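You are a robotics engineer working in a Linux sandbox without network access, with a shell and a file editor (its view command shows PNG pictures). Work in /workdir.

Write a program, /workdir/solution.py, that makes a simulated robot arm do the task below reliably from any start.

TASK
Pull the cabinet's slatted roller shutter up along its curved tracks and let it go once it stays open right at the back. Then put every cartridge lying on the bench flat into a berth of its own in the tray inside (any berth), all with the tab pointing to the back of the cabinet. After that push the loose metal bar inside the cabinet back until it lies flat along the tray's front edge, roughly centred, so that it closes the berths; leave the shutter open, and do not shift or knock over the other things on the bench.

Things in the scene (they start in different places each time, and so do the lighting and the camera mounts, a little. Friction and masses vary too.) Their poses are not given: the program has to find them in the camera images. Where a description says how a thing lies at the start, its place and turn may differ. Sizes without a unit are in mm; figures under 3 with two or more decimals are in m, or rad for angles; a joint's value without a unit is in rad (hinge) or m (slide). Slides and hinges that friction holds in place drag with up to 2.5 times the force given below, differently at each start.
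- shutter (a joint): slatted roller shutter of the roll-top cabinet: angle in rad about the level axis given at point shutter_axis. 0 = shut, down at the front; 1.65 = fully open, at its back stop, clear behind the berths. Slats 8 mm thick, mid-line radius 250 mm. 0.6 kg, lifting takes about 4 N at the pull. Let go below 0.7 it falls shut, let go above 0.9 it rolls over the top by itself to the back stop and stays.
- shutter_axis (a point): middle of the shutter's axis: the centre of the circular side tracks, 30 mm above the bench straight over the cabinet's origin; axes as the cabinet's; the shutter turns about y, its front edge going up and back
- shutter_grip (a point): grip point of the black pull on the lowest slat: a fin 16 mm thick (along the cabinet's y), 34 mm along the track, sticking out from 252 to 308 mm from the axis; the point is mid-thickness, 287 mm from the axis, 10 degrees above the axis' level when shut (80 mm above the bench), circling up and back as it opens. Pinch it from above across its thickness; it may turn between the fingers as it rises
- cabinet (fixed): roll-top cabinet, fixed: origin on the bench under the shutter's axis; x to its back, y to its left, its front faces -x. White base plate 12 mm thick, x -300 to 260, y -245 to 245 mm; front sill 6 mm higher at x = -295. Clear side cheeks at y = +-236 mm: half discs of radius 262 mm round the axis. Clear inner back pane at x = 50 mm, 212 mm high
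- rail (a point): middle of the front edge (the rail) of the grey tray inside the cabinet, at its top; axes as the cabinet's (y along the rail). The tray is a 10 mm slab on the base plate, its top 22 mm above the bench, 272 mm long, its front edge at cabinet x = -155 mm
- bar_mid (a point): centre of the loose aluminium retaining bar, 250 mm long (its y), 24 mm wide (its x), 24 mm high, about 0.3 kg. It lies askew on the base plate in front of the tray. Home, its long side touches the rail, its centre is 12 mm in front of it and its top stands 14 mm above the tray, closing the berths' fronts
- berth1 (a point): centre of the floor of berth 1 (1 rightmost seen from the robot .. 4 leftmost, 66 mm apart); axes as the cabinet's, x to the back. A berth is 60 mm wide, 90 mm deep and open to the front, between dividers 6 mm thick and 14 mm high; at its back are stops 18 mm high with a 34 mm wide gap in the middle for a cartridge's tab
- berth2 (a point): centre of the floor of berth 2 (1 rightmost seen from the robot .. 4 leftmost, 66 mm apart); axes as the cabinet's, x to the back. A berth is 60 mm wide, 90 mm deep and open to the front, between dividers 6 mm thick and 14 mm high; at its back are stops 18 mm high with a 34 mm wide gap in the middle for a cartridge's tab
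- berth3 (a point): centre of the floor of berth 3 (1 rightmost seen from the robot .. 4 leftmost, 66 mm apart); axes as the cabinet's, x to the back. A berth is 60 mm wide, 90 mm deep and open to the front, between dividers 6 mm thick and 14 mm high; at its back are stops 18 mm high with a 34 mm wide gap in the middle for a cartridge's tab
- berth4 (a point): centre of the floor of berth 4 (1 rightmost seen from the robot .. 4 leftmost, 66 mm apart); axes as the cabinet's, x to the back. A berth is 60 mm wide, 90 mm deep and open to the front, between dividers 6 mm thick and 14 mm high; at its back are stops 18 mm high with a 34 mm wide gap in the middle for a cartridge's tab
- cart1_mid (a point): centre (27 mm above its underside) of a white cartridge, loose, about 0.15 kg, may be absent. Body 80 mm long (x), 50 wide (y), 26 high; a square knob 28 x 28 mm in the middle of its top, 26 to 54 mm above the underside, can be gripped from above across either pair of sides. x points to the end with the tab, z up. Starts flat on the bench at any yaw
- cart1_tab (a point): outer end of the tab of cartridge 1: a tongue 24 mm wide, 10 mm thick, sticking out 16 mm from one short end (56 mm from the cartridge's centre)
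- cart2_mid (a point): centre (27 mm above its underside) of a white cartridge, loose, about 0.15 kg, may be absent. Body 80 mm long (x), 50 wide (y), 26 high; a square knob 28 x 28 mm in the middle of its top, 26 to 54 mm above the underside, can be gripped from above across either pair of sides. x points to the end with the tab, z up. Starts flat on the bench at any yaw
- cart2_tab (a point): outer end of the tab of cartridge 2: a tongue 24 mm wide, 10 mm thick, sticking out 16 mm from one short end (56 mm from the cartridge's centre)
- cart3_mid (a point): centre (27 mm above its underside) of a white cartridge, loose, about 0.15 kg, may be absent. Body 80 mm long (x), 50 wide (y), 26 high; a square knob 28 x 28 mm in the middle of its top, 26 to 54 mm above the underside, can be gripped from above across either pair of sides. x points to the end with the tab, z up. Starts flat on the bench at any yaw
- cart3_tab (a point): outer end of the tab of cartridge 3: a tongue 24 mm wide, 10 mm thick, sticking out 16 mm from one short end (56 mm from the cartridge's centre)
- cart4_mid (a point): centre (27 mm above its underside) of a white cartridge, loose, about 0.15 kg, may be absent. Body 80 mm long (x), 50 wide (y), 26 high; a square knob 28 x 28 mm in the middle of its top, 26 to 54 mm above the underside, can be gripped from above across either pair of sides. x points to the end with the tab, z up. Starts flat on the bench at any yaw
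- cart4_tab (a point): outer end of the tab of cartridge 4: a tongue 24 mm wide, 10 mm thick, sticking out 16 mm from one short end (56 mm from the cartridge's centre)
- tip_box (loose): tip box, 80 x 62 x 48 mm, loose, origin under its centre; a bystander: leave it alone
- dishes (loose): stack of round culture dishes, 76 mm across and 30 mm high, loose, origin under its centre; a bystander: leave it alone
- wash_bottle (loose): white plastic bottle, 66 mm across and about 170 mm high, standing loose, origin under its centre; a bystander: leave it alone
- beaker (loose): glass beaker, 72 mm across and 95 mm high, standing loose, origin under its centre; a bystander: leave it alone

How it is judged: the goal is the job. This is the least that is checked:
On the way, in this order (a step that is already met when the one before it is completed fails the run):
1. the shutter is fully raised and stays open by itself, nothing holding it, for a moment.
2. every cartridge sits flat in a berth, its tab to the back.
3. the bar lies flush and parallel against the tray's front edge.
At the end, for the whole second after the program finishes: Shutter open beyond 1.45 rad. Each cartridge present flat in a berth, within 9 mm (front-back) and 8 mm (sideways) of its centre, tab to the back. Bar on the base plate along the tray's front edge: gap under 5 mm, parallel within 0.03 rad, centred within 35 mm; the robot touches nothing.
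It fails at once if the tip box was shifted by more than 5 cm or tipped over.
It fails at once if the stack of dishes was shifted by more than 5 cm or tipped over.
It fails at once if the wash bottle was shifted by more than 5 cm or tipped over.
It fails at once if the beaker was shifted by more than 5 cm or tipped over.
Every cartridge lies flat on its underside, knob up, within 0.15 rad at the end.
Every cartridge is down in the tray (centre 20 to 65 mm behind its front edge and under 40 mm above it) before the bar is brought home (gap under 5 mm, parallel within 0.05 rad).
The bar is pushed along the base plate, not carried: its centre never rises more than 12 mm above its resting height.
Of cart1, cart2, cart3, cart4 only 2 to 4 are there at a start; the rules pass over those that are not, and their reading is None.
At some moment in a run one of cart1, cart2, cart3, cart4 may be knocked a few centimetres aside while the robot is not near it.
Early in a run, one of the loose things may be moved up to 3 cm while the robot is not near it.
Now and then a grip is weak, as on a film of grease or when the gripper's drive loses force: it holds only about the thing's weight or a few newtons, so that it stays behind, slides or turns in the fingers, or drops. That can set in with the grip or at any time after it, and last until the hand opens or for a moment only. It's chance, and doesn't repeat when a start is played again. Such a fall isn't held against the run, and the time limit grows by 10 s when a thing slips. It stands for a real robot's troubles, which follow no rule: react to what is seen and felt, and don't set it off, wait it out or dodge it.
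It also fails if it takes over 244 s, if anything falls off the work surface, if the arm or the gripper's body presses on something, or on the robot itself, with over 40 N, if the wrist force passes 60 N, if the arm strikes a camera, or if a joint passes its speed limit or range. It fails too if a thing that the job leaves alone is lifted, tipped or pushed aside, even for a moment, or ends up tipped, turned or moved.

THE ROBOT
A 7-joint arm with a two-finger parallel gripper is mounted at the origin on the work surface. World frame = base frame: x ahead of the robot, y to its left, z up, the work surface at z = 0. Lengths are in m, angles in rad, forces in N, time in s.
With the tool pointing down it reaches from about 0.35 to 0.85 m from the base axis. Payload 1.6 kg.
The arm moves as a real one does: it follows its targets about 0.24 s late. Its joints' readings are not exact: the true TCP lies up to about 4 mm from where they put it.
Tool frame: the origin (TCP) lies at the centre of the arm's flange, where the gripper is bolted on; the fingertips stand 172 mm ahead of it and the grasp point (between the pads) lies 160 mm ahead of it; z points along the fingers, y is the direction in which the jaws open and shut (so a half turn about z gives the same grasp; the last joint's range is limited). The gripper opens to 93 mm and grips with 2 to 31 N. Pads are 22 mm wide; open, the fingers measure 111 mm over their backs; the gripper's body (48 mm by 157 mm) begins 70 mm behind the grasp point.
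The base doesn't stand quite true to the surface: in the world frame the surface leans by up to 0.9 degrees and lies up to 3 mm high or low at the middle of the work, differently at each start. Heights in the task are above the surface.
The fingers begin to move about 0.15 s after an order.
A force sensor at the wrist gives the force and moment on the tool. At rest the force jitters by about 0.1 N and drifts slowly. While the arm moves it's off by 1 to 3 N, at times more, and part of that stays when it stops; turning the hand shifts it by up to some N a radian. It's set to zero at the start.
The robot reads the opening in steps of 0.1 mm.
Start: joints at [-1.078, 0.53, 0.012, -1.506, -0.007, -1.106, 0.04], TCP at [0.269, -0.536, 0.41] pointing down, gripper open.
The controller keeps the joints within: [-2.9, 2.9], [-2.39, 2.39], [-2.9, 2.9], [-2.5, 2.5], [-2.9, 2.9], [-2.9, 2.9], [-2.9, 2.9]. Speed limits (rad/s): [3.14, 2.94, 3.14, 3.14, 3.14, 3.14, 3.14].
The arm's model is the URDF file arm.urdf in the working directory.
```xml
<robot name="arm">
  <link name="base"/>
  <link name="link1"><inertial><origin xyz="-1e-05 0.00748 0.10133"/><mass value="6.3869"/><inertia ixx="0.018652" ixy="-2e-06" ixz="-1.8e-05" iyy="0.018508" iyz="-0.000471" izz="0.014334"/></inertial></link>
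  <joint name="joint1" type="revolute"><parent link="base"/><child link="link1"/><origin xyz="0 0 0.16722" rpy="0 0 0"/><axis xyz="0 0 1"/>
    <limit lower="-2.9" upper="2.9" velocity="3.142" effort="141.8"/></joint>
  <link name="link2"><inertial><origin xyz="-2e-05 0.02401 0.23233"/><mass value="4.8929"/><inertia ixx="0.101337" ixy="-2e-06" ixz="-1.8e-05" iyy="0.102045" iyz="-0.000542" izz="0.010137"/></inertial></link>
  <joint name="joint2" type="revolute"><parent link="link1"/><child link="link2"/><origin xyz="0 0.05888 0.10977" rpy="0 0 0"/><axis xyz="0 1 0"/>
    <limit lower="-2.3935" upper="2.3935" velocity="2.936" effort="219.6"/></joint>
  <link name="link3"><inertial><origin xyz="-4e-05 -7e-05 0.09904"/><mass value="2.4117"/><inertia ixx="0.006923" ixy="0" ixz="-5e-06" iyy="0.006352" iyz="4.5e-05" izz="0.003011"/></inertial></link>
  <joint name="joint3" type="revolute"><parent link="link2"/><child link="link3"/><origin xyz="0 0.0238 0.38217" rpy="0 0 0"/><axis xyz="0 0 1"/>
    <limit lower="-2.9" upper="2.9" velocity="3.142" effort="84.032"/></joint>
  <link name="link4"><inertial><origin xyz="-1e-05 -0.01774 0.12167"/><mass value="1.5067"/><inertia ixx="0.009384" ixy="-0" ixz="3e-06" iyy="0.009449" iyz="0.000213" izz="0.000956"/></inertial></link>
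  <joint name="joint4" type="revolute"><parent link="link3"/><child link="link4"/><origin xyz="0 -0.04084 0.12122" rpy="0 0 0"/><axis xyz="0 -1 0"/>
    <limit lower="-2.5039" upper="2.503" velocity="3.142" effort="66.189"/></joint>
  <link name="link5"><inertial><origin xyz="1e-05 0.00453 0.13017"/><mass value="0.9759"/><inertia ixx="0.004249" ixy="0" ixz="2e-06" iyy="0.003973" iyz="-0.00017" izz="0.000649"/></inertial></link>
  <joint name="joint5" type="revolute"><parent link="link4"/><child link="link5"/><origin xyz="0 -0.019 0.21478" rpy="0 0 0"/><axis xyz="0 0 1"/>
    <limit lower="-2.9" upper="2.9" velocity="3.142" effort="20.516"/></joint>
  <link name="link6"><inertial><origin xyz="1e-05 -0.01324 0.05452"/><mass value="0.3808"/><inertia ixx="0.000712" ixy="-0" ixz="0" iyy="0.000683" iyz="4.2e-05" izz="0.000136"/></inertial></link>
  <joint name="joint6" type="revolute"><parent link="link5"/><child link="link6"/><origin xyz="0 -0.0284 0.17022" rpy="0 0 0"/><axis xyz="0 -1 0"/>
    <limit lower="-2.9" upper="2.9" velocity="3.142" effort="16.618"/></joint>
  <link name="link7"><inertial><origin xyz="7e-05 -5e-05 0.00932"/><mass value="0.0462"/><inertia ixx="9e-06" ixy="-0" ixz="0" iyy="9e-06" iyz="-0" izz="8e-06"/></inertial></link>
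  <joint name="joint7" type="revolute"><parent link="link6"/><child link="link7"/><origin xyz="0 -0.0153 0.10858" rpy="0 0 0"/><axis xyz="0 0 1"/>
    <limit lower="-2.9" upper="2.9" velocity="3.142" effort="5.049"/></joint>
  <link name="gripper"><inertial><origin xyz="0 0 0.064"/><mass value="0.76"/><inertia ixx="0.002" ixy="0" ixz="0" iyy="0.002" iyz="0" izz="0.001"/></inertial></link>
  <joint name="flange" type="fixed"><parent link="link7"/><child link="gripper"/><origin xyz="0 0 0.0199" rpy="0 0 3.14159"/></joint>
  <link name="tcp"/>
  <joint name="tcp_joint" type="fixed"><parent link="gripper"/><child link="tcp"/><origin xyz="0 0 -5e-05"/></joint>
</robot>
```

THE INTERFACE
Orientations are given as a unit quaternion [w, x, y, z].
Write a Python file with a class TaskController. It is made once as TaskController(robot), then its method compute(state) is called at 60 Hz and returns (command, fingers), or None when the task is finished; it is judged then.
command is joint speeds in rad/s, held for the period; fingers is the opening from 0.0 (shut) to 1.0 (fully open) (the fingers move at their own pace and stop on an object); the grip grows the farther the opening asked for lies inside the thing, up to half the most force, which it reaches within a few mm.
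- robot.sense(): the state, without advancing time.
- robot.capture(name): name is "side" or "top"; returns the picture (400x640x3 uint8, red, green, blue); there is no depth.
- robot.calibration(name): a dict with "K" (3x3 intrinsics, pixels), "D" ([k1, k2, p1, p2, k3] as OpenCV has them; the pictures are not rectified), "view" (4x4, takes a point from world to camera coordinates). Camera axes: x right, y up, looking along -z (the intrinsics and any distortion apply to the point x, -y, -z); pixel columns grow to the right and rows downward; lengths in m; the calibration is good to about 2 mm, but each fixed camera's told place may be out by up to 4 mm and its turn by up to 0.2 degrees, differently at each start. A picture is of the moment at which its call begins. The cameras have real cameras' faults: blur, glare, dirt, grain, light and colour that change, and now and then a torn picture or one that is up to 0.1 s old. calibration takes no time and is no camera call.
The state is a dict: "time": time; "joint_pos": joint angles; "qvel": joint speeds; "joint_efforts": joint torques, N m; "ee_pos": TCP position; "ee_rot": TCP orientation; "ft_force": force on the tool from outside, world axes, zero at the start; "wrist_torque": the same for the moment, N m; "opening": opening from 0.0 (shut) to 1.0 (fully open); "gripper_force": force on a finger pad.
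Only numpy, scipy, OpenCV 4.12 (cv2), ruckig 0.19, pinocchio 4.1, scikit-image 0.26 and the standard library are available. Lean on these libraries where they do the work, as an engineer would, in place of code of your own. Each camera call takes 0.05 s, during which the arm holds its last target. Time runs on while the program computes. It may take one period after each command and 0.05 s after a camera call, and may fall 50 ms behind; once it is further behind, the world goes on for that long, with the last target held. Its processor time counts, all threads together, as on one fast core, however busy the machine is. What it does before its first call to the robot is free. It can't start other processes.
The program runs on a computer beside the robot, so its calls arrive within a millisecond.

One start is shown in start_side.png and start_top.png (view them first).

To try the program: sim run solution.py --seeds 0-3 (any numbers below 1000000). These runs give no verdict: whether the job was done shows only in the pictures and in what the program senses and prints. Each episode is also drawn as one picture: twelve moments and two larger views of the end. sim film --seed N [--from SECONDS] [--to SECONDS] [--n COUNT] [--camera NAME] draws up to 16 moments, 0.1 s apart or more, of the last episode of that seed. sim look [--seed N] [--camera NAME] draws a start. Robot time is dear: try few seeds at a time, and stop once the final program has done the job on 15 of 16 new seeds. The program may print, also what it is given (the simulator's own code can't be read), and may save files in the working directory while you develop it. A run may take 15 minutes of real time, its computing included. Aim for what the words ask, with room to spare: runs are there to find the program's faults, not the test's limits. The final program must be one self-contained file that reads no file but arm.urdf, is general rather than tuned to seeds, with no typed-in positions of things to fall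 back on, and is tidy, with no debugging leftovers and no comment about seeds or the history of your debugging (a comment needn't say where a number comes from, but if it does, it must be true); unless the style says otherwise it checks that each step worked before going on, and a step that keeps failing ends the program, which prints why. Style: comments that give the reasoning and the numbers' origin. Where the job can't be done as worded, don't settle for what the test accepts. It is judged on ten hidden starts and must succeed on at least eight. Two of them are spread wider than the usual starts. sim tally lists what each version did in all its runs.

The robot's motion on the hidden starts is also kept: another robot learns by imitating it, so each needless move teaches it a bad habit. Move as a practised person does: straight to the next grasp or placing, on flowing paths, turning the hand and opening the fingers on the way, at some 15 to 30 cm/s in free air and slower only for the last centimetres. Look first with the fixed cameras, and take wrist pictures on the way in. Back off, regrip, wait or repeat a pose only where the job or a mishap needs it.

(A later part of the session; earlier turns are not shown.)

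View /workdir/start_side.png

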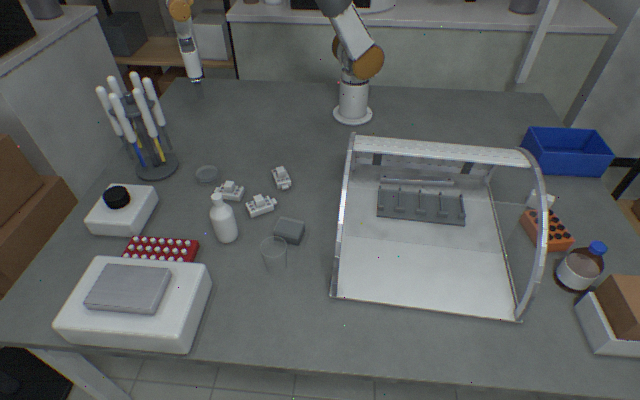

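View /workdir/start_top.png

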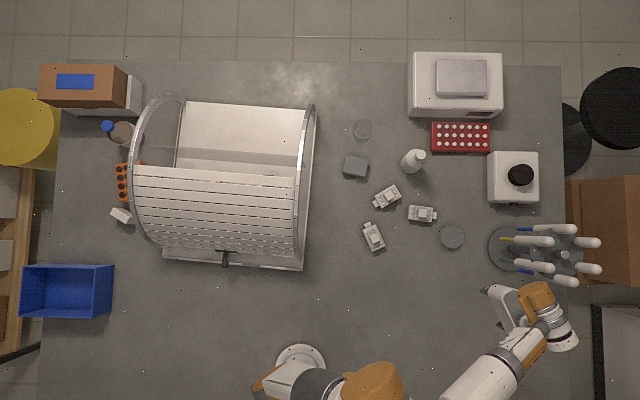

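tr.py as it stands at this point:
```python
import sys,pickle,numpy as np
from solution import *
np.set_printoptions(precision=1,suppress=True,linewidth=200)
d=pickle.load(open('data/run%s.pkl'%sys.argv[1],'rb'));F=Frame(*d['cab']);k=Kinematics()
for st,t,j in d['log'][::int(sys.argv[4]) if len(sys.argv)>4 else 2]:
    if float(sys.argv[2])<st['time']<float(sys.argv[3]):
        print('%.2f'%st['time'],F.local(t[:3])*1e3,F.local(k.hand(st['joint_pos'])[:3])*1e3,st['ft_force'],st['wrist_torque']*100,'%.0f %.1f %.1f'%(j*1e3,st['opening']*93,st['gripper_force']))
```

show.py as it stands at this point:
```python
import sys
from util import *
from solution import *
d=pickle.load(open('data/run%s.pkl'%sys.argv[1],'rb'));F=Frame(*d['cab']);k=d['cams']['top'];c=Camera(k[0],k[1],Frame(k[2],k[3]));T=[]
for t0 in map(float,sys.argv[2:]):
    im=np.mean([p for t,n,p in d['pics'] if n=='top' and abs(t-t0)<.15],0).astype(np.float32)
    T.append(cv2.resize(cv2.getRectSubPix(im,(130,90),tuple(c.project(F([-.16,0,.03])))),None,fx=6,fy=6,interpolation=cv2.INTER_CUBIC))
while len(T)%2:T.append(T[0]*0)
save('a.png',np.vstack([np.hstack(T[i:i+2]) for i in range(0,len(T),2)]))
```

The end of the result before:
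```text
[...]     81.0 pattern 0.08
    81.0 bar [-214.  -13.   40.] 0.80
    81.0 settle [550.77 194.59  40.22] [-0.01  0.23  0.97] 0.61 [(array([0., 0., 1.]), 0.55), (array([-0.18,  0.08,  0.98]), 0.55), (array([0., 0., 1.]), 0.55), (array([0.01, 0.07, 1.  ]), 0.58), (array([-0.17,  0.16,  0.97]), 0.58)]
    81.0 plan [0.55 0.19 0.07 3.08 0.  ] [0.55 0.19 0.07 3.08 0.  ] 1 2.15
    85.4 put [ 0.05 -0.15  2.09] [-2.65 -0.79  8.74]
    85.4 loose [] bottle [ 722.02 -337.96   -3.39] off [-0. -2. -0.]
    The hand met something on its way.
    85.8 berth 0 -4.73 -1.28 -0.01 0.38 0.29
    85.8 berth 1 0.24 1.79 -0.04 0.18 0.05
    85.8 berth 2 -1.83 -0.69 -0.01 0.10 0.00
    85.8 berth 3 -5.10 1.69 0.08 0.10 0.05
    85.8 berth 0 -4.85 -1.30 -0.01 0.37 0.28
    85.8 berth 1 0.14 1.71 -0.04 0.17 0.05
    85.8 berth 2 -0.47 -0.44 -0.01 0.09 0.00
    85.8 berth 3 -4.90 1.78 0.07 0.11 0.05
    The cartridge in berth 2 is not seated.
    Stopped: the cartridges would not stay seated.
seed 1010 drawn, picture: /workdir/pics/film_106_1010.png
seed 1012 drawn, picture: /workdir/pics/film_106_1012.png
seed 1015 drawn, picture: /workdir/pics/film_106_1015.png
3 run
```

```bash
cd /workdir && sed -n 280,298p src/f_job.py; cat devtail.py tr.py; python3 tr.py 1012 36.3 37.3 3; cat src/c_cart.py; ls -la data | tail -5; du -sh data; df -h . | tail -1
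```

```bash
cd /workdir && cat src/e_motion.py; python3 show.py 1012 32.3 37.1 39.9 48.6 59.9 65.2
```

View /workdir/a.png

```text
        self.leave = self.cabinet.R @ (0.6 * Z - X if held_to > 1.5 else outwards + 0.3 * Z)
        return held_to

    # ----- Cartridges -----

    def load_tray(self):
        for _ in range(16):
            loose = self.look_at_bench()
            self.count = min(max(self.count, len(self.filled) + len(loose), 2), 4)
            missing = self.count - len(self.filled)
            self.note('loose', [np.r_[f.p*1e3, heading(f)] for f in loose], 'bottle', self.planner.bottle*1e3, 'off', self.arm_offset*1e3)
            if not missing:
                return
            astray = len(loose) < missing or self.lost_at is not None
            if astray:
                cartridge = yield from self.search(loose, missing)
                if abs(self.cabinet.local(cartridge.p)[1]) < PLATE_HALF:
                    self.tray_view = None   # it may have shifted the bar
            else:

import pickle, time, traceback
np.set_printoptions(precision=2,suppress=True,linewidth=220)
_Base=TaskController
class _R:
    def __init__(s,r,o): s.r=r;s.o=o
    def calibration(s,n): return s.r.calibration(n)
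    def sense(s): return s.r.sense()
    def capture(s,n):
        p=s.r.capture(n);s.o.pics.append((s.o.state['time'],n,p));return p
class TaskController(_Base):
    def __init__(s,r):
        s.pics=[];s.log=[];super().__init__(_R(r,s));s.fn='data/r_%d.pkl'%time.time_ns();print(s.fn)
    def note(s,*a): print('%.1f'%s.state['time'],*[('%.2f'%x if isinstance(x,(float,np.floating)) else x) for x in a])
    def compute(s,st):
        try: c=super().compute(st)
        except Exception: print(traceback.format_exc());c=None
        s.log.append((st,s.target,s.jaws))
        if c is None or (np.linalg.norm(st['ft_force'])>42 and not hasattr(s,'dumped')):
            s.dumped=1
            pickle.dump(dict(log=s.log,pics=s.pics,cab=(s.cabinet.R,s.cabinet.p),cams={n:(k.K,k.D,k.frame.R,k.frame.p) for n,k in s.cameras.items()}),open(s.fn,'wb'))
        return c
import sys,pickle,numpy as np
from solution import *
np.set_printoptions(precision=1,suppress=True,linewidth=200)
d=pickle.load(open('data/run%s.pkl'%sys.argv[1],'rb'));F=Frame(*d['cab']);k=Kinematics()
for st,t,j in d['log'][::int(sys.argv[4]) if len(sys.argv)>4 else 2]:
    if float(sys.argv[2])<st['time']<float(sys.argv[3]):
        print('%.2f'%st['time'],F.local(t[:3])*1e3,F.local(k.hand(st['joint_pos'])[:3])*1e3,st['ft_force'],st['wrist_torque']*100,'%.0f %.1f %.1f'%(j*1e3,st['opening']*93,st['gripper_force']))
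36.35 [-111.   -34.    73.4] [-112.6  -34.8   90. ] [-0.3  0.3 -1.1] [ 0.2 -0.7 -0.9] 0 28.1 15.2
36.40 [-111.   -34.    71.3] [-111.9  -34.5   87.2] [ 0.1  0.2 -1.2] [-0.3 -0.  -0.3] 0 28.1 15.2
36.45 [-111.   -34.    69.9] [-111.2  -34.3   84.2] [ 0.3  0.1 -1.7] [-0.5 -0.8  0.1] 0 28.1 15.2
36.50 [-111.   -34.    68.8] [-110.6  -34.1   81.2] [ 0.3  0.7 -1.6] [ 0.4 -0.8 -0.2] 0 28.1 15.2
36.55 [-111.   -33.9   67.9] [-110.2  -33.9   78.3] [ 0.1 -0.1 -2.3] [ 0.7 -2.5 -0.2] 0 28.1 15.2
36.60 [-111.   -33.9   67. ] [-110.2  -33.9   75.6] [ 0.4  0.4 -2.2] [-0.2 -1.3 -0.5] 0 28.1 15.2
36.65 [-111.   -33.9   66.1] [-110.4  -34.    73.3] [ 0.1  0.3 -1.7] [-1.  -0.1 -0.3] 0 28.1 15.2
36.70 [-111.   -34.    73.8] [-110.2  -33.9   71.8] [0.2 1.4 9.5] [ 9.6 -6.8  4.9] 48 27.9 15.5
36.90 [-110.6  -32.9   75.4] [-109.8  -33.7   71.6] [-0.1  0.  -0.3] [-0.2 -1.5  0.2] 48 34.3 0.0
36.95 [-110.6  -32.9   75.4] [-110.2  -33.8   72. ] [ 0.3 -0.  -0.3] [-0.   0.2  0.8] 48 43.0 0.0
37.00 [-110.6  -32.9   75.4] [-110.4  -33.9   72.6] [ 0.1  0.1 -0.8] [-0.3  0.4  0.2] 48 46.3 0.0
37.05 [-110.6  -32.9   75.4] [-110.5  -33.9   73.4] [ 0.2  0.5 -0.5] [-0.1 -0.6 -0.8] 48 47.4 0.0
37.10 [-110.6  -32.9   75.4] [-110.5  -33.9   74.1] [-0.3  0.6 -0. ] [-0.1 -0.2 -0.2] 48 47.8 0.0

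# Corners of each face of the cartridge's boxes: [box, axis, low or high, corner].
FACES = np.array([[[box[np.roll([[end, 0, 0], [end, 0, 1], [end, 1, 1], [end, 1, 0]], axis, 1), [0, 1, 2]]
                    for end in (0, 1)] for axis in range(3)] for box in (BODY, TAB, KNOB)])
CORNERS = FACES.reshape(-1, 3)
WELL_RIMS = np.concatenate([WELL_RADIUS * CIRCLE + [x, y, BODY[1, 2]] for x, y in WELLS])


def draw_cartridge(camera, frame, origin, size):
    """A cartridge as four layers: its faces across x, y and z, and its wells. How bright each layer is
    stays open, since the light is not known."""
    fine = 3        # subpixels to the pixel
    eye = frame.local(camera.frame.p)
    pixels = camera.project(frame(np.concatenate([CORNERS, WELL_RIMS])))
    faces, wells = np.split(np.rint(((pixels - origin + 0.5) * fine - 0.5) * 16).astype(np.int32), [len(CORNERS)])
    faces = faces.reshape(3, 3, 2, 4, 2)
    canvas = np.zeros((size[1] * fine, size[0] * fine, 4), np.uint8)
    # Tab and knob hide the body if the eye is beyond the face that they stand on.
    for box in np.argsort([0, eye[0] - TAB[0, 0], eye[2] - KNOB[0, 2]]):
        for axis in range(3):
            low, high = FACES[box, axis, :, 0, axis]
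            if not low < eye[axis] < high:
                colour = [255 * (axis == layer) for layer in range(4)]
                cv2.fillConvexPoly(canvas, faces[box, axis, int(eye[axis] > low)], colour, shift=4)
        if box == 0 and eye[2] > BODY[1, 2]:
            cv2.fillPoly(canvas, wells.reshape(len(WELLS), -1, 2), (0, 0, 255, 255), shift=4)
    layers = cv2.resize(canvas, tuple(size), interpolation=cv2.INTER_AREA).astype(np.float32) / 255
    return cv2.GaussianBlur(layers, (0, 0), 0.7)


def detail(image):
    """Take out what is broader than a few pixels: soft shadows and glare."""
    return image - cv2.GaussianBlur(image, (11, 11), 2.5)


def cut_out(image, origin, size):
    """Detail of a part of a picture, blurred as the drawings are."""
    part = cv2.getRectSubPix(image, tuple(size), tuple(origin + (size - 1) / 2))
    return detail(cv2.GaussianBlur(part, (0, 0), 0.7))


class Patch:
    """The pixels on and closely round a cartridge, for comparison with its drawing."""

    def __init__(self, image, camera, frame):
        self.camera = camera
        outline = camera.project(frame(CORNERS))
        self.origin = np.floor(outline.min(0)).astype(int) - 5
        self.size = np.ceil(outline.max(0)).astype(int) + 6 - self.origin
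        mask = np.zeros(self.size[::-1], np.uint8)
        cv2.fillConvexPoly(mask, cv2.convexHull(np.rint(outline - self.origin).astype(np.int32)), 1)
        self.mask = cv2.dilate(mask, cv2.getStructuringElement(cv2.MORPH_ELLIPSE, (7, 7))) > 0
        self.pixels = cut_out(image, self.origin, self.size)
        self.values = self.pixels[self.mask]

    def compare(self, frame):
        """Residual, scaled so that its square is the share left unexplained, and the layers' brightness."""
        A = detail(draw_cartridge(self.camera, frame, self.origin, self.size))[self.mask]
        gain = np.linalg.solve(A.T @ A + 0.1 * np.eye(4), A.T @ self.values)
        return (A @ gain - self.values) / (np.linalg.norm(self.values) + 1e-6), gain

    def likeness(self, frame):
        """Share of the patch that the drawing explains; none if its upper face would be dark."""
        residual, gain = self.compare(frame)
        return (1 - residual @ residual) * (gain[np.abs(frame.R[2]).argmax()] > 0.03)

    def outline_seen(self, frame):
        """How much of the drawing's outline shows as an edge, however faint."""
        shape = draw_cartridge(self.camera, frame, self.origin, self.size)[..., :3].sum(2)
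        nx, ny = np.gradient(shape)
        gx, gy = slopes(self.pixels, 0.3, 0.012)
        return np.abs(nx * gx + ny * gy).sum() / np.hypot(nx, ny).sum()


# Ways to move a cartridge in a fit, as (shift, turn about its middle); each is about a third of a pixel.
NUDGES = np.diag([0.001, 0.001, 0.001, 0.04, 0.04, 0.025])
SLIDE, SLIDE_AND_RISE, SLIDE_AND_TIP = NUDGES[[0, 1, 5]], NUDGES[[0, 1, 2, 5]], NUDGES[[0, 1, 3, 4, 5]]


def centred(R, middle):
    """Frame of a cartridge with its middle at a given point."""
    return Frame(R, middle - R @ MIDDLE)


def moved(frame, change):
    return centred(turn(change[3:]) @ frame.R, frame(MIDDLE) + change[:3])


def likeness(view, frame):
    return Patch(*view, frame).likeness(frame)


def pattern(view, frame):
    """How mottled the broad face that lies uppermost is, as a share of its contrast with the ground."""
    z = BODY[1, 2] * (frame.R[2, 2] > 0)
    face = plan_view(*view, frame, np.arange(-0.033, 0.034, 0.002), np.arange(-0.018, 0.019, 0.002), z)
    mottle = np.std(cv2.GaussianBlur(face, (0, 0), 1.0) - cv2.GaussianBlur(face, (0, 0), 5.0))
    return mottle / max(Patch(*view, frame).compare(frame)[1][2], 0.03)


def fit_cartridge(views, frame, nudges=SLIDE, rounds=4):
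    """Move a cartridge until its drawing matches the (image, camera) views (Gauss-Newton)."""
    for _ in range(rounds):
        patches = [Patch(*view, frame) for view in views]

        def residual(f):
            return np.concatenate([p.compare(f)[0] for p in patches])

        J = np.stack([residual(moved(frame, d)) - residual(moved(frame, -d)) for d in nudges], 1) / 2
        step = np.clip(-np.linalg.solve(J.T @ J + 1e-4 * np.eye(len(nudges)), J.T @ residual(frame)), -4, 4)
        frame = moved(frame, step @ nudges)
        if np.abs(step).max() < 0.3:
            break
    return frame


CARTRIDGE_OUTLINE = np.concatenate(
    [edge([-0.034, side * 0.025, 0], [0.034, side * 0.025, 0], -side * Y, 9) for side in (-1, 1)]
    + [edge([0.046, side * 0.012, 0], [0.052, side * 0.012, 0], -side * Y, 2) for side in (-1, 1)]
    + [edge([-0.040, -0.019, 0], [-0.040, 0.019, 0], X, 6), edge([0.040, -0.019, 0], [0.040, 0.019, 0], -X, 2),
       edge([0.056, -0.007, 0], [0.056, 0.007, 0], -X, 3)])


def find_cartridges(view, bench, xs, ys):
    """Frames of the cartridges lying flat in a part of the bench: sought by their outline in a plan view,
    then fitted."""
    step, yaws = xs[1] - xs[0], np.arange(30) * np.pi / 15
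    votes = edge_votes(plan_view(*view, bench, xs, ys, BODY[1, 2]), step, CARTRIDGE_OUTLINE, yaws)
    outline = votes.max(0)
    found = []
    for i, j in np.argwhere((outline == ndimage.maximum_filter(outline, int(0.06 / step))) & (outline > 0.72)):
        frame = fit_cartridge([view], bench.child(xs[i], ys[j], yaws[votes[:, i, j].argmax()]))
        reverse = frame.child(0, 0, np.pi)
        if likeness(view, reverse) > likeness(view, frame) - 0.12:      # the tab's end is in doubt
            frame = max(frame, fit_cartridge([view], reverse), key=lambda f: likeness(view, f))
        if outline[i, j] + likeness(view, frame) > 1.22:    # measured: cartridges over 1.4, the rest up to 1.1
            found.append(frame)
    return found


def level_bench(views, bench, pivot, cartridges):
    """The cabinet's plane grows less sure away from it: tilt it about `pivot` towards the heights at which
    the two cameras together see the cartridges."""
    spread = np.array([0.006, 0.006, 0.0015])       # prior for the two slopes and the height
    rows, rises = list(np.eye(3)), [0, 0, 0]
    for frame in cartridges:
        fitted = fit_cartridge(views, frame, SLIDE_AND_RISE, 3)
        if min(likeness(view, fitted) for view in views) > 0.3:     # not hidden behind the bottle
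            rows.append(np.r_[(frame.p - pivot)[:2], 1] * spread / 0.0012)
            rises.append((fitted.p[2] - frame.p[2]) / 0.0012)
    along_x, along_y, rise = np.linalg.lstsq(np.array(rows), rises)[0] * spread
    R = turn([along_y, -along_x, 0])
    return Frame(R @ bench.R, pivot + R @ (bench.p - pivot) + rise * Z)


def find_stray(view, earlier, spots, known, least):
    """A cartridge lying any way up within about 0.1 m of one of the `spots`, or None if nothing has the
    `least` likeness. It must be new: what matched in the `earlier` images is taken off, and the `known`
    cartridges are passed over. One camera leaves its distance open."""
    image, camera = view
    postures = [turn(v) for v in ([0, 0, 0], np.pi / 2 * X, -np.pi / 2 * X, np.pi * X, -np.pi / 2 * Y)]
    small, large = np.array([46, 46]), np.array([106, 106])
    guesses = []
    for spot in spots:
        middle = np.array([spot[0], spot[1], 0.035])
        at = np.rint(camera.project(middle)).astype(int)
        per_pixel = np.linalg.inv(camera.project(middle + 0.01 * np.array([X, Y])) - camera.project(middle)) * 0.01
        cells = np.stack(np.meshgrid(*2 * [np.arange(61) - 30]), -1) @ per_pixel + middle[:2]
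        free = np.all([np.linalg.norm(cells - f.p[:2], axis=-1) > 0.035 for f in known], 0)
        parts = [cut_out(picture, at - large // 2, large) for picture in (image, *earlier)]
        for kind, yaw in product(range(len(postures)), np.arange(24) * np.pi / 12):
            R = turn(yaw * Z) @ postures[kind]
            layers = draw_cartridge(camera, centred(R, middle), at - small // 2, small)
            template = detail(layers @ np.float32([*(0.2 + 0.8 * np.abs(R[2])), -0.3]))
            now, *before = (cv2.matchTemplate(part, template, cv2.TM_CCORR_NORMED) for part in parts)
            score = (now - np.maximum(np.max(before, 0), 0)) * free
            best = np.unravel_index(score.argmax(), score.shape)
            guesses.append((score[best], kind, centred(R, np.r_[cells[best], middle[2]])))

    def novelty(frame):
        patch = Patch(*view, frame)
        old = max(likeness((picture, camera), frame) for picture in earlier)
        return (patch.likeness(frame) - old) * np.clip((patch.outline_seen(frame) - 0.35) / 0.35, 0, 1)

    guesses.sort(key=lambda guess: -guess[0])
    starts = [frame for kind in range(len(postures))
              for frame in sorted([f for _, k, f in guesses if k == kind][:12], key=novelty)[-(2 if kind else 4):]]
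    fits = sorted((fit_cartridge([view], frame, SLIDE_AND_TIP, 4) for frame in starts), key=novelty)
    fits = [fit_cartridge([view], frame, SLIDE_AND_TIP, 10) for frame in fits[-4:]]
    best = max(fits, key=novelty)
    return best if novelty(best) > least else None

-rw-r--r-- 1 agent agent  6145914 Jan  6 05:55 s6.pkl
-rw-r--r-- 1 agent agent  6145914 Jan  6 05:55 s7.pkl
-rw-r--r-- 1 agent agent  6145914 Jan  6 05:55 s8.pkl
-rw-r--r-- 1 agent agent  6145914 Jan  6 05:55 s9.pkl
-rw-r--r-- 1 agent agent  5162651 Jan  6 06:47 x1.pkl
989M	data
/dev/vda        252G  4.3G   77G   6% /
```

```text

# ---------------------------------------------------------------------------------------------
# Motion. A hand pose is (x, y, z, yaw, lean): the grasp point, the heading of the tool's x axis,
# and the turn about the jaws' axis that swings the fingertips towards that heading.
# ---------------------------------------------------------------------------------------------

GRASP_AHEAD, TIP_BEYOND, PAD_HALF, STROKE = 0.160, 0.012, 0.011, 0.093
FREE = np.zeros(3)
SPEED, ACCELERATION = 0.30, 0.9
JOINT_SPEED = 2.6           # the slowest joint's limit is 2.94 rad/s
TURN_SPEED = 1.9            # leaves the last joint room below 3.14 rad/s while the base swings too
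# A hit was measured to peak at 0.5 to 0.75 N for each mm/s, against a limit of 60 N.
TOUCH_SPEED = 0.018         # where a touch is meant
WARY_SPEED = 0.065          # where a mishap could cause one


def pose(point, yaw, lean=0.0):
    return np.array([*point, yaw, lean])


def raised(hand, height):
    return hand + [0, 0, height, 0, 0]


def hand_frame(hand):
    """Frame at the grasp point, z up the tool."""
    return Frame(turn(hand[3] * Z) @ turn(-hand[4] * Y), hand[:3])


def hand_rotation(hand):
    """The tool's axes, z along the fingers."""
    return hand_frame(hand).R * [1, -1, -1]


class Kinematics:
    def __init__(self):
        self.model = pin.buildModelFromUrdf("arm.urdf")
        self.data = self.model.createData()
        self.tcp = self.model.getFrameId("tcp")
        self.limit = self.model.upperPositionLimit - 0.04

    def hand(self, q):
        pin.framesForwardKinematics(self.model, self.data, q)
        tcp = self.data.oMf[self.tcp]
        R = tcp.rotation
        winding = q[0] + q[2] - q[6]        # the yaw counts whole turns as the joints do
        yaw = winding + wrap(np.arctan2(R[0, 1], -R[1, 1]) - winding)
        return pose(tcp.translation + GRASP_AHEAD * R[:, 2], yaw, np.arctan2(R[2, 0], -R[2, 2]))

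    def solve(self, hand, q, rounds=3):
        """Joints for a hand pose, from a nearby guess. The spare freedom keeps the elbow up, and swings
        it a little only to lend the last joint some range."""
        R = hand_rotation(hand)
        p = hand[:3] - GRASP_AHEAD * R[:, 2]
        twist = np.arctan2(hand[1], hand[0]) - hand[3]
        swing = -0.3 * np.sign(twist) * np.clip((abs(twist) - 2.0) / 1.15, 0, 1.2) ** 2
        for _ in range(rounds):
            J = pin.computeFrameJacobian(self.model, self.data, q, self.tcp, pin.LOCAL_WORLD_ALIGNED)
            tcp = pin.updateFramePlacement(self.model, self.data, self.tcp)
            error = np.r_[p - tcp.translation, pin.log3(R @ tcp.rotation.T), swing - q[2]]
            J = np.vstack([J, np.eye(7)[2]])
            step = np.linalg.solve(J.T @ J + 1e-5 * np.eye(7), J.T @ error)
            q = np.clip(q + step / max(1, np.abs(step).max() / 0.4), -self.limit, self.limit)
        return q

    def posture(self, hand):
        bearing = np.arctan2(hand[1], hand[0])
        return self.solve(hand, np.array([bearing, 0.5, 0, -1.7, 0, -0.94, np.clip(bearing - hand[3], -2.8, 2.8)]), 12)

    def reaches(self, hand):
        q = self.posture(hand)
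        bent = q[3] < -0.4 and q[5] < (-0.35 if hand[4] else -0.15)      # a straight elbow or wrist is singular
        return bent and np.abs(self.hand(q) - hand).max() < 1e-3

    def can_follow(self, path, q):
        """Whether the joints get along a path from `q` without a jump or a stop at a limit."""
        for hand in path[::10]:
            q, before = self.solve(hand, q), q
            if np.abs(q - before).max() > 0.6 or np.abs(wrap(self.hand(q) - hand)).max() > 0.005:
                return False
        return True

    def spheres(self, hand):
        """Centres and radii of spheres that cover the arm; its thickness is measured in the pictures."""
        pin.forwardKinematics(self.model, self.data, self.posture(hand))
        shoulder, upper, elbow, fore, wrist = (self.data.oMi[j].translation for j in range(2, 7))
        motor = 0.06 * self.data.oMi[6].rotation[:, 1]
        _, jaw, ahead = hand_rotation(hand).T
        body = hand[:3] - 0.115 * ahead
        limbs = [(shoulder, upper, 0.08), (upper, elbow, 0.08), (elbow, fore, 0.06), (fore, wrist, 0.05),
                 (wrist - motor, wrist + motor, 0.04), (wrist, body, 0.03),
                 (body - 0.06 * jaw, body + 0.06 * jaw, 0.035), (body, hand[:3], 0.03)]
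        return (np.concatenate([np.linspace(a, b, 6) for a, b, _ in limbs]),
                np.repeat([radius for _, _, radius in limbs], 6))

    def hides(self, hand, eye, points, margin):
        """Whether the arm comes within `margin` of a line of sight to any of the points."""
        centres, radii = self.spheres(hand)
        rays = (points - eye) / np.linalg.norm(points - eye, axis=1, keepdims=True)
        return (np.linalg.norm(np.cross(rays[:, None], centres - eye), axis=2) < radii + margin).any()


def curve(corners, count=240):
    """Smooth curve from the first pose to the last that rounds off those between."""
    degree = min(2, len(corners) - 1)
    knots = np.r_[np.zeros(degree), np.linspace(0, 1, len(corners) - degree + 1), np.ones(degree)]
    return BSpline(knots, np.array(corners), degree)(np.linspace(0, 1, count))


def distance_along(path):
    return np.r_[0, np.cumsum(np.linalg.norm(np.diff(path[:, :3], axis=0), axis=1) + 1e-12)]


def timed(path, speed=SPEED, slow=()):
    """One pose per period along a path, within the limits of speed, turning and acceleration. `slow` lists
    (length, speed) pairs: the hand eases down to that speed for so much of the path's end."""
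    path = path[np.r_[True, np.abs(np.diff(path, axis=0)).max(1) > 1e-8]]
    steps = np.diff(path, axis=0)
    turning = np.maximum(np.abs(steps[:, 3]), 2 * np.abs(steps[:, 4])) * SPEED / TURN_SPEED
    ds = (np.linalg.norm(steps[:, :3], axis=1) ** 4 + turning ** 4) ** 0.25 + 1e-9
    tangent = np.c_[steps[:, :3], steps[:, 3:] * SPEED / TURN_SPEED] / ds[:, None]
    bend = np.linalg.norm(np.diff(tangent, axis=0), axis=1) / (0.5 * (ds[1:] + ds[:-1]))
    along = np.r_[0, np.cumsum(ds)]
    v = np.r_[0, np.minimum(speed, np.sqrt(ACCELERATION / (bend + 1e-6))), 0]
    for length, limit in slow:
        v = np.minimum(v, limit + 7 * np.maximum(along[-1] - along - length, 0))
    gain = 2 * ACCELERATION * along
    v2 = np.minimum.accumulate(v ** 2 - gain) + gain
    v = np.sqrt(np.maximum(np.minimum.accumulate((v2 + gain)[::-1])[::-1] - gain, 0))
    t = np.r_[0, np.cumsum(2 * ds / (v[1:] + v[:-1] + 1e-6))]
    ticks = np.linspace(0, t[-1], int(np.ceil(t[-1] / DT)) + 1)[1:]
    return np.stack([np.interp(ticks, t, column) for column in path.T], 1)


def rectangle(low, high, z):
    """Points round a level rectangle, about 15 mm apart."""
    corners = np.array([[low[0], low[1], z], [high[0], low[1], z], [high[0], high[1], z], [low[0], high[1], z]])
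    return np.concatenate([np.linspace(a, b, int(np.linalg.norm(b - a) / 0.015) + 1, endpoint=False)
                           for a, b in zip(corners, np.roll(corners, -1, 0))])


GRIP_HEIGHT = 0.045         # leaves the fingertips 7 mm above the cartridge's body
JAW_SPARE = 0.020           # the jaws pass a thing with 10 mm to spare on either side
KNOB_OPENING = KNOB_WIDTH + JAW_SPARE
# Outline of fingertips, gripper body and wrist in the hand's frame.
EMPTY_HAND = np.concatenate([rectangle([-PAD_HALF, -0.033], [PAD_HALF, 0.033], -TIP_BEYOND),
                             rectangle([-0.024, -0.079], [0.024, 0.079], 0.070),
                             CIRCLE * [0.034, 0.09, 0] + 0.16 * Z, 0.04 * CIRCLE + 0.22 * Z, 0.09 * CIRCLE + 0.288 * Z])


def loaded_hand(hand, cartridge):
    """The hand's outline with that of the underside of the cartridge that it takes."""
    underside = np.concatenate([rectangle(*BODY, 0), rectangle(*TAB, TAB[0, 2])])
    return np.concatenate([EMPTY_HAND, hand_frame(hand).local(cartridge(underside))])


class Planner:
    """Paths that leave along the tool, pass the cabinet's cheek and the bottle, and arrive along the tool."""
    TRAVEL_HEIGHT = 0.16    # a carried cartridge clears the beaker (95 mm) by 20 mm
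    STRAIGHT = 0.035        # straight first and last part, until clear of neighbours and dividers
    INNER_REACH = 0.295     # closer to the base, the elbow nears its limit at travel height
    TURNING_ROOM = 0.115    # the gripper's body sweeps a radius of 83 mm

    def __init__(self, cabinet, bottle):
        self.cabinet, self.bottle = cabinet, bottle
        self.shutter_open = False

    def clearance(self, hands, shape=EMPTY_HAND):
        """Least distance of the hand's outline from the cheeks, the shutter and the bottle, for each pose."""
        hands = np.atleast_2d(hands)
        turns = Rotation.from_euler("ZY", hands[:, 3:] * [1, -1]).as_matrix()
        points = hands[:, None, :3] + shape @ turns.transpose(0, 2, 1)
        x, y, z = self.cabinet.local(points.reshape(-1, 3)).T.astype(np.float32)
        outside = np.maximum(np.sqrt(x * x + (z - AXIS_HEIGHT) ** 2) - CHEEK_RADIUS - 0.006, 0)     # with its track
        beside = np.abs(y) - CHEEK_Y
        covered_from = 0.02 if self.shutter_open else PLATE_FRONT
        level = np.minimum(np.maximum(np.abs(beside) - 0.008, 0) ** 2,
                           np.maximum(beside, 0) ** 2 + np.maximum(covered_from - x, 0) ** 2)
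        bx, by, _ = self.cabinet.local(self.bottle).tolist()
        bottle = np.maximum(np.sqrt((x - bx) ** 2 + (y - by) ** 2) - np.interp(z, *BOTTLE.T), z - BOTTLE[-1, 0])
        return np.minimum(np.sqrt(outside ** 2 + level), bottle).reshape(len(hands), -1).min(1)

    def way_out(self, hand, direction, height, shy):
        """Two corners that lead from a pose up to travel height; if `shy`, also out to where it can turn."""
        if direction is None:
            direction = -hand_rotation(hand)[:, 2]
        near, far = hand[:3] + np.outer([self.STRAIGHT, self.STRAIGHT + 0.02], direction)
        x, y, z = self.cabinet.local(far)
        beside = abs(y) - CHEEK_Y
        if np.any(direction):
            z = max(z, height - (0.025 if beside < 0 else 0))       # nothing inside is as tall as the beaker
        if shy and abs(beside) < self.TURNING_ROOM:
            y = np.sign(y) * (CHEEK_Y + np.sign(beside) * self.TURNING_ROOM)
        return [near, self.cabinet([x, y, z])]

    def route(self, start, goal, shape=EMPTY_HAND, leave=None, enter=None, height=TRAVEL_HEIGHT):
        """The shortest clear path, direct or through a gate outside the cheek's rim. A load is kept low, so
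        that it has not far to fall. `leave` and `enter` replace the tool's axis as the way out of the two
        ends; FREE is for an end in free air."""
        plans = [(None, height + extra) for extra in (0, 0.1, 0.2)]
        y0, y1 = self.cabinet.local([start[:3], goal[:3]])[:, 1]
        for cheek in (-CHEEK_Y, CHEEK_Y):
            if min(y0, y1) - 0.05 < cheek < max(y0, y1) + 0.05:
                for z, radius in product(np.arange(self.TRAVEL_HEIGHT, 0.37, 0.04), (0.31, 0.335, 0.36, 0.385)):
                    x = -np.sqrt(max(radius ** 2 - (z - AXIS_HEIGHT) ** 2, 0))
                    plans.append((np.array([x, cheek, z]), (z + height) / 2))

        def build(gate, top, shy, turning, count):
            posts = np.outer([-1, 1], np.sign(y1 - y0) * (self.TURNING_ROOM if shy else 0.07) * Y)
            vias = [] if gate is None else self.cabinet(gate + posts)
            middle = curve([*self.way_out(start, leave, top, shy), *vias,
                            *self.way_out(goal, enter, top, shy)[::-1]], count)
            along = distance_along(middle)
            u = np.interp(along / along[-1], turning, [0, 1])[:, None]
            middle = np.c_[middle, start[3:] + u * u * (3 - 2 * u) * (goal[3:] - start[3:])]
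            return np.concatenate([np.linspace(start, middle[0], count // 8)[:-1], middle,
                                   np.linspace(middle[-1], goal, count // 8)[1:]])

        def judge(plan):
            path = build(*plan, 48)
            along, gap = distance_along(path), self.clearance(path, shape)
            # 20 mm is wanted, which covers the corners that the lagging arm cuts; less only near a tight end.
            wanted = np.minimum(0.02, np.minimum(gap[0] + 0.05 * along, gap[-1] + 0.05 * (along[-1] - along)) - 0.003)
            reach = np.hypot(path[:, 0], path[:, 1])
            cramped = min(self.INNER_REACH, reach[0], reach[-1]) - reach.min()
            fault = max((wanted - gap).max(), 0) + 0.3 * max(cramped, 0)
            cost = along[-1] + (0 if shape is EMPTY_HAND else 1.5) * path[:, 2].max() + 100 * fault
            return cost, fault, gap.min() >= min(0.006, gap[0] - 0.003, gap[-1] - 0.003), plan

        tried = []
        for style in ((False, (0.05, 0.95)), (True, (0.12, 0.88)), (True, (0.4, 0.95)), (True, (0.05, 0.6))):
            tried += [judge(plan + style) for plan in plans]
            _, fault, safe, plan = min(tried, key=lambda verdict: verdict[0])
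            if fault < 0.002:
                break
        if not safe:
            raise Failure("there is no clear way for the hand")
        return build(*plan, 400)
```

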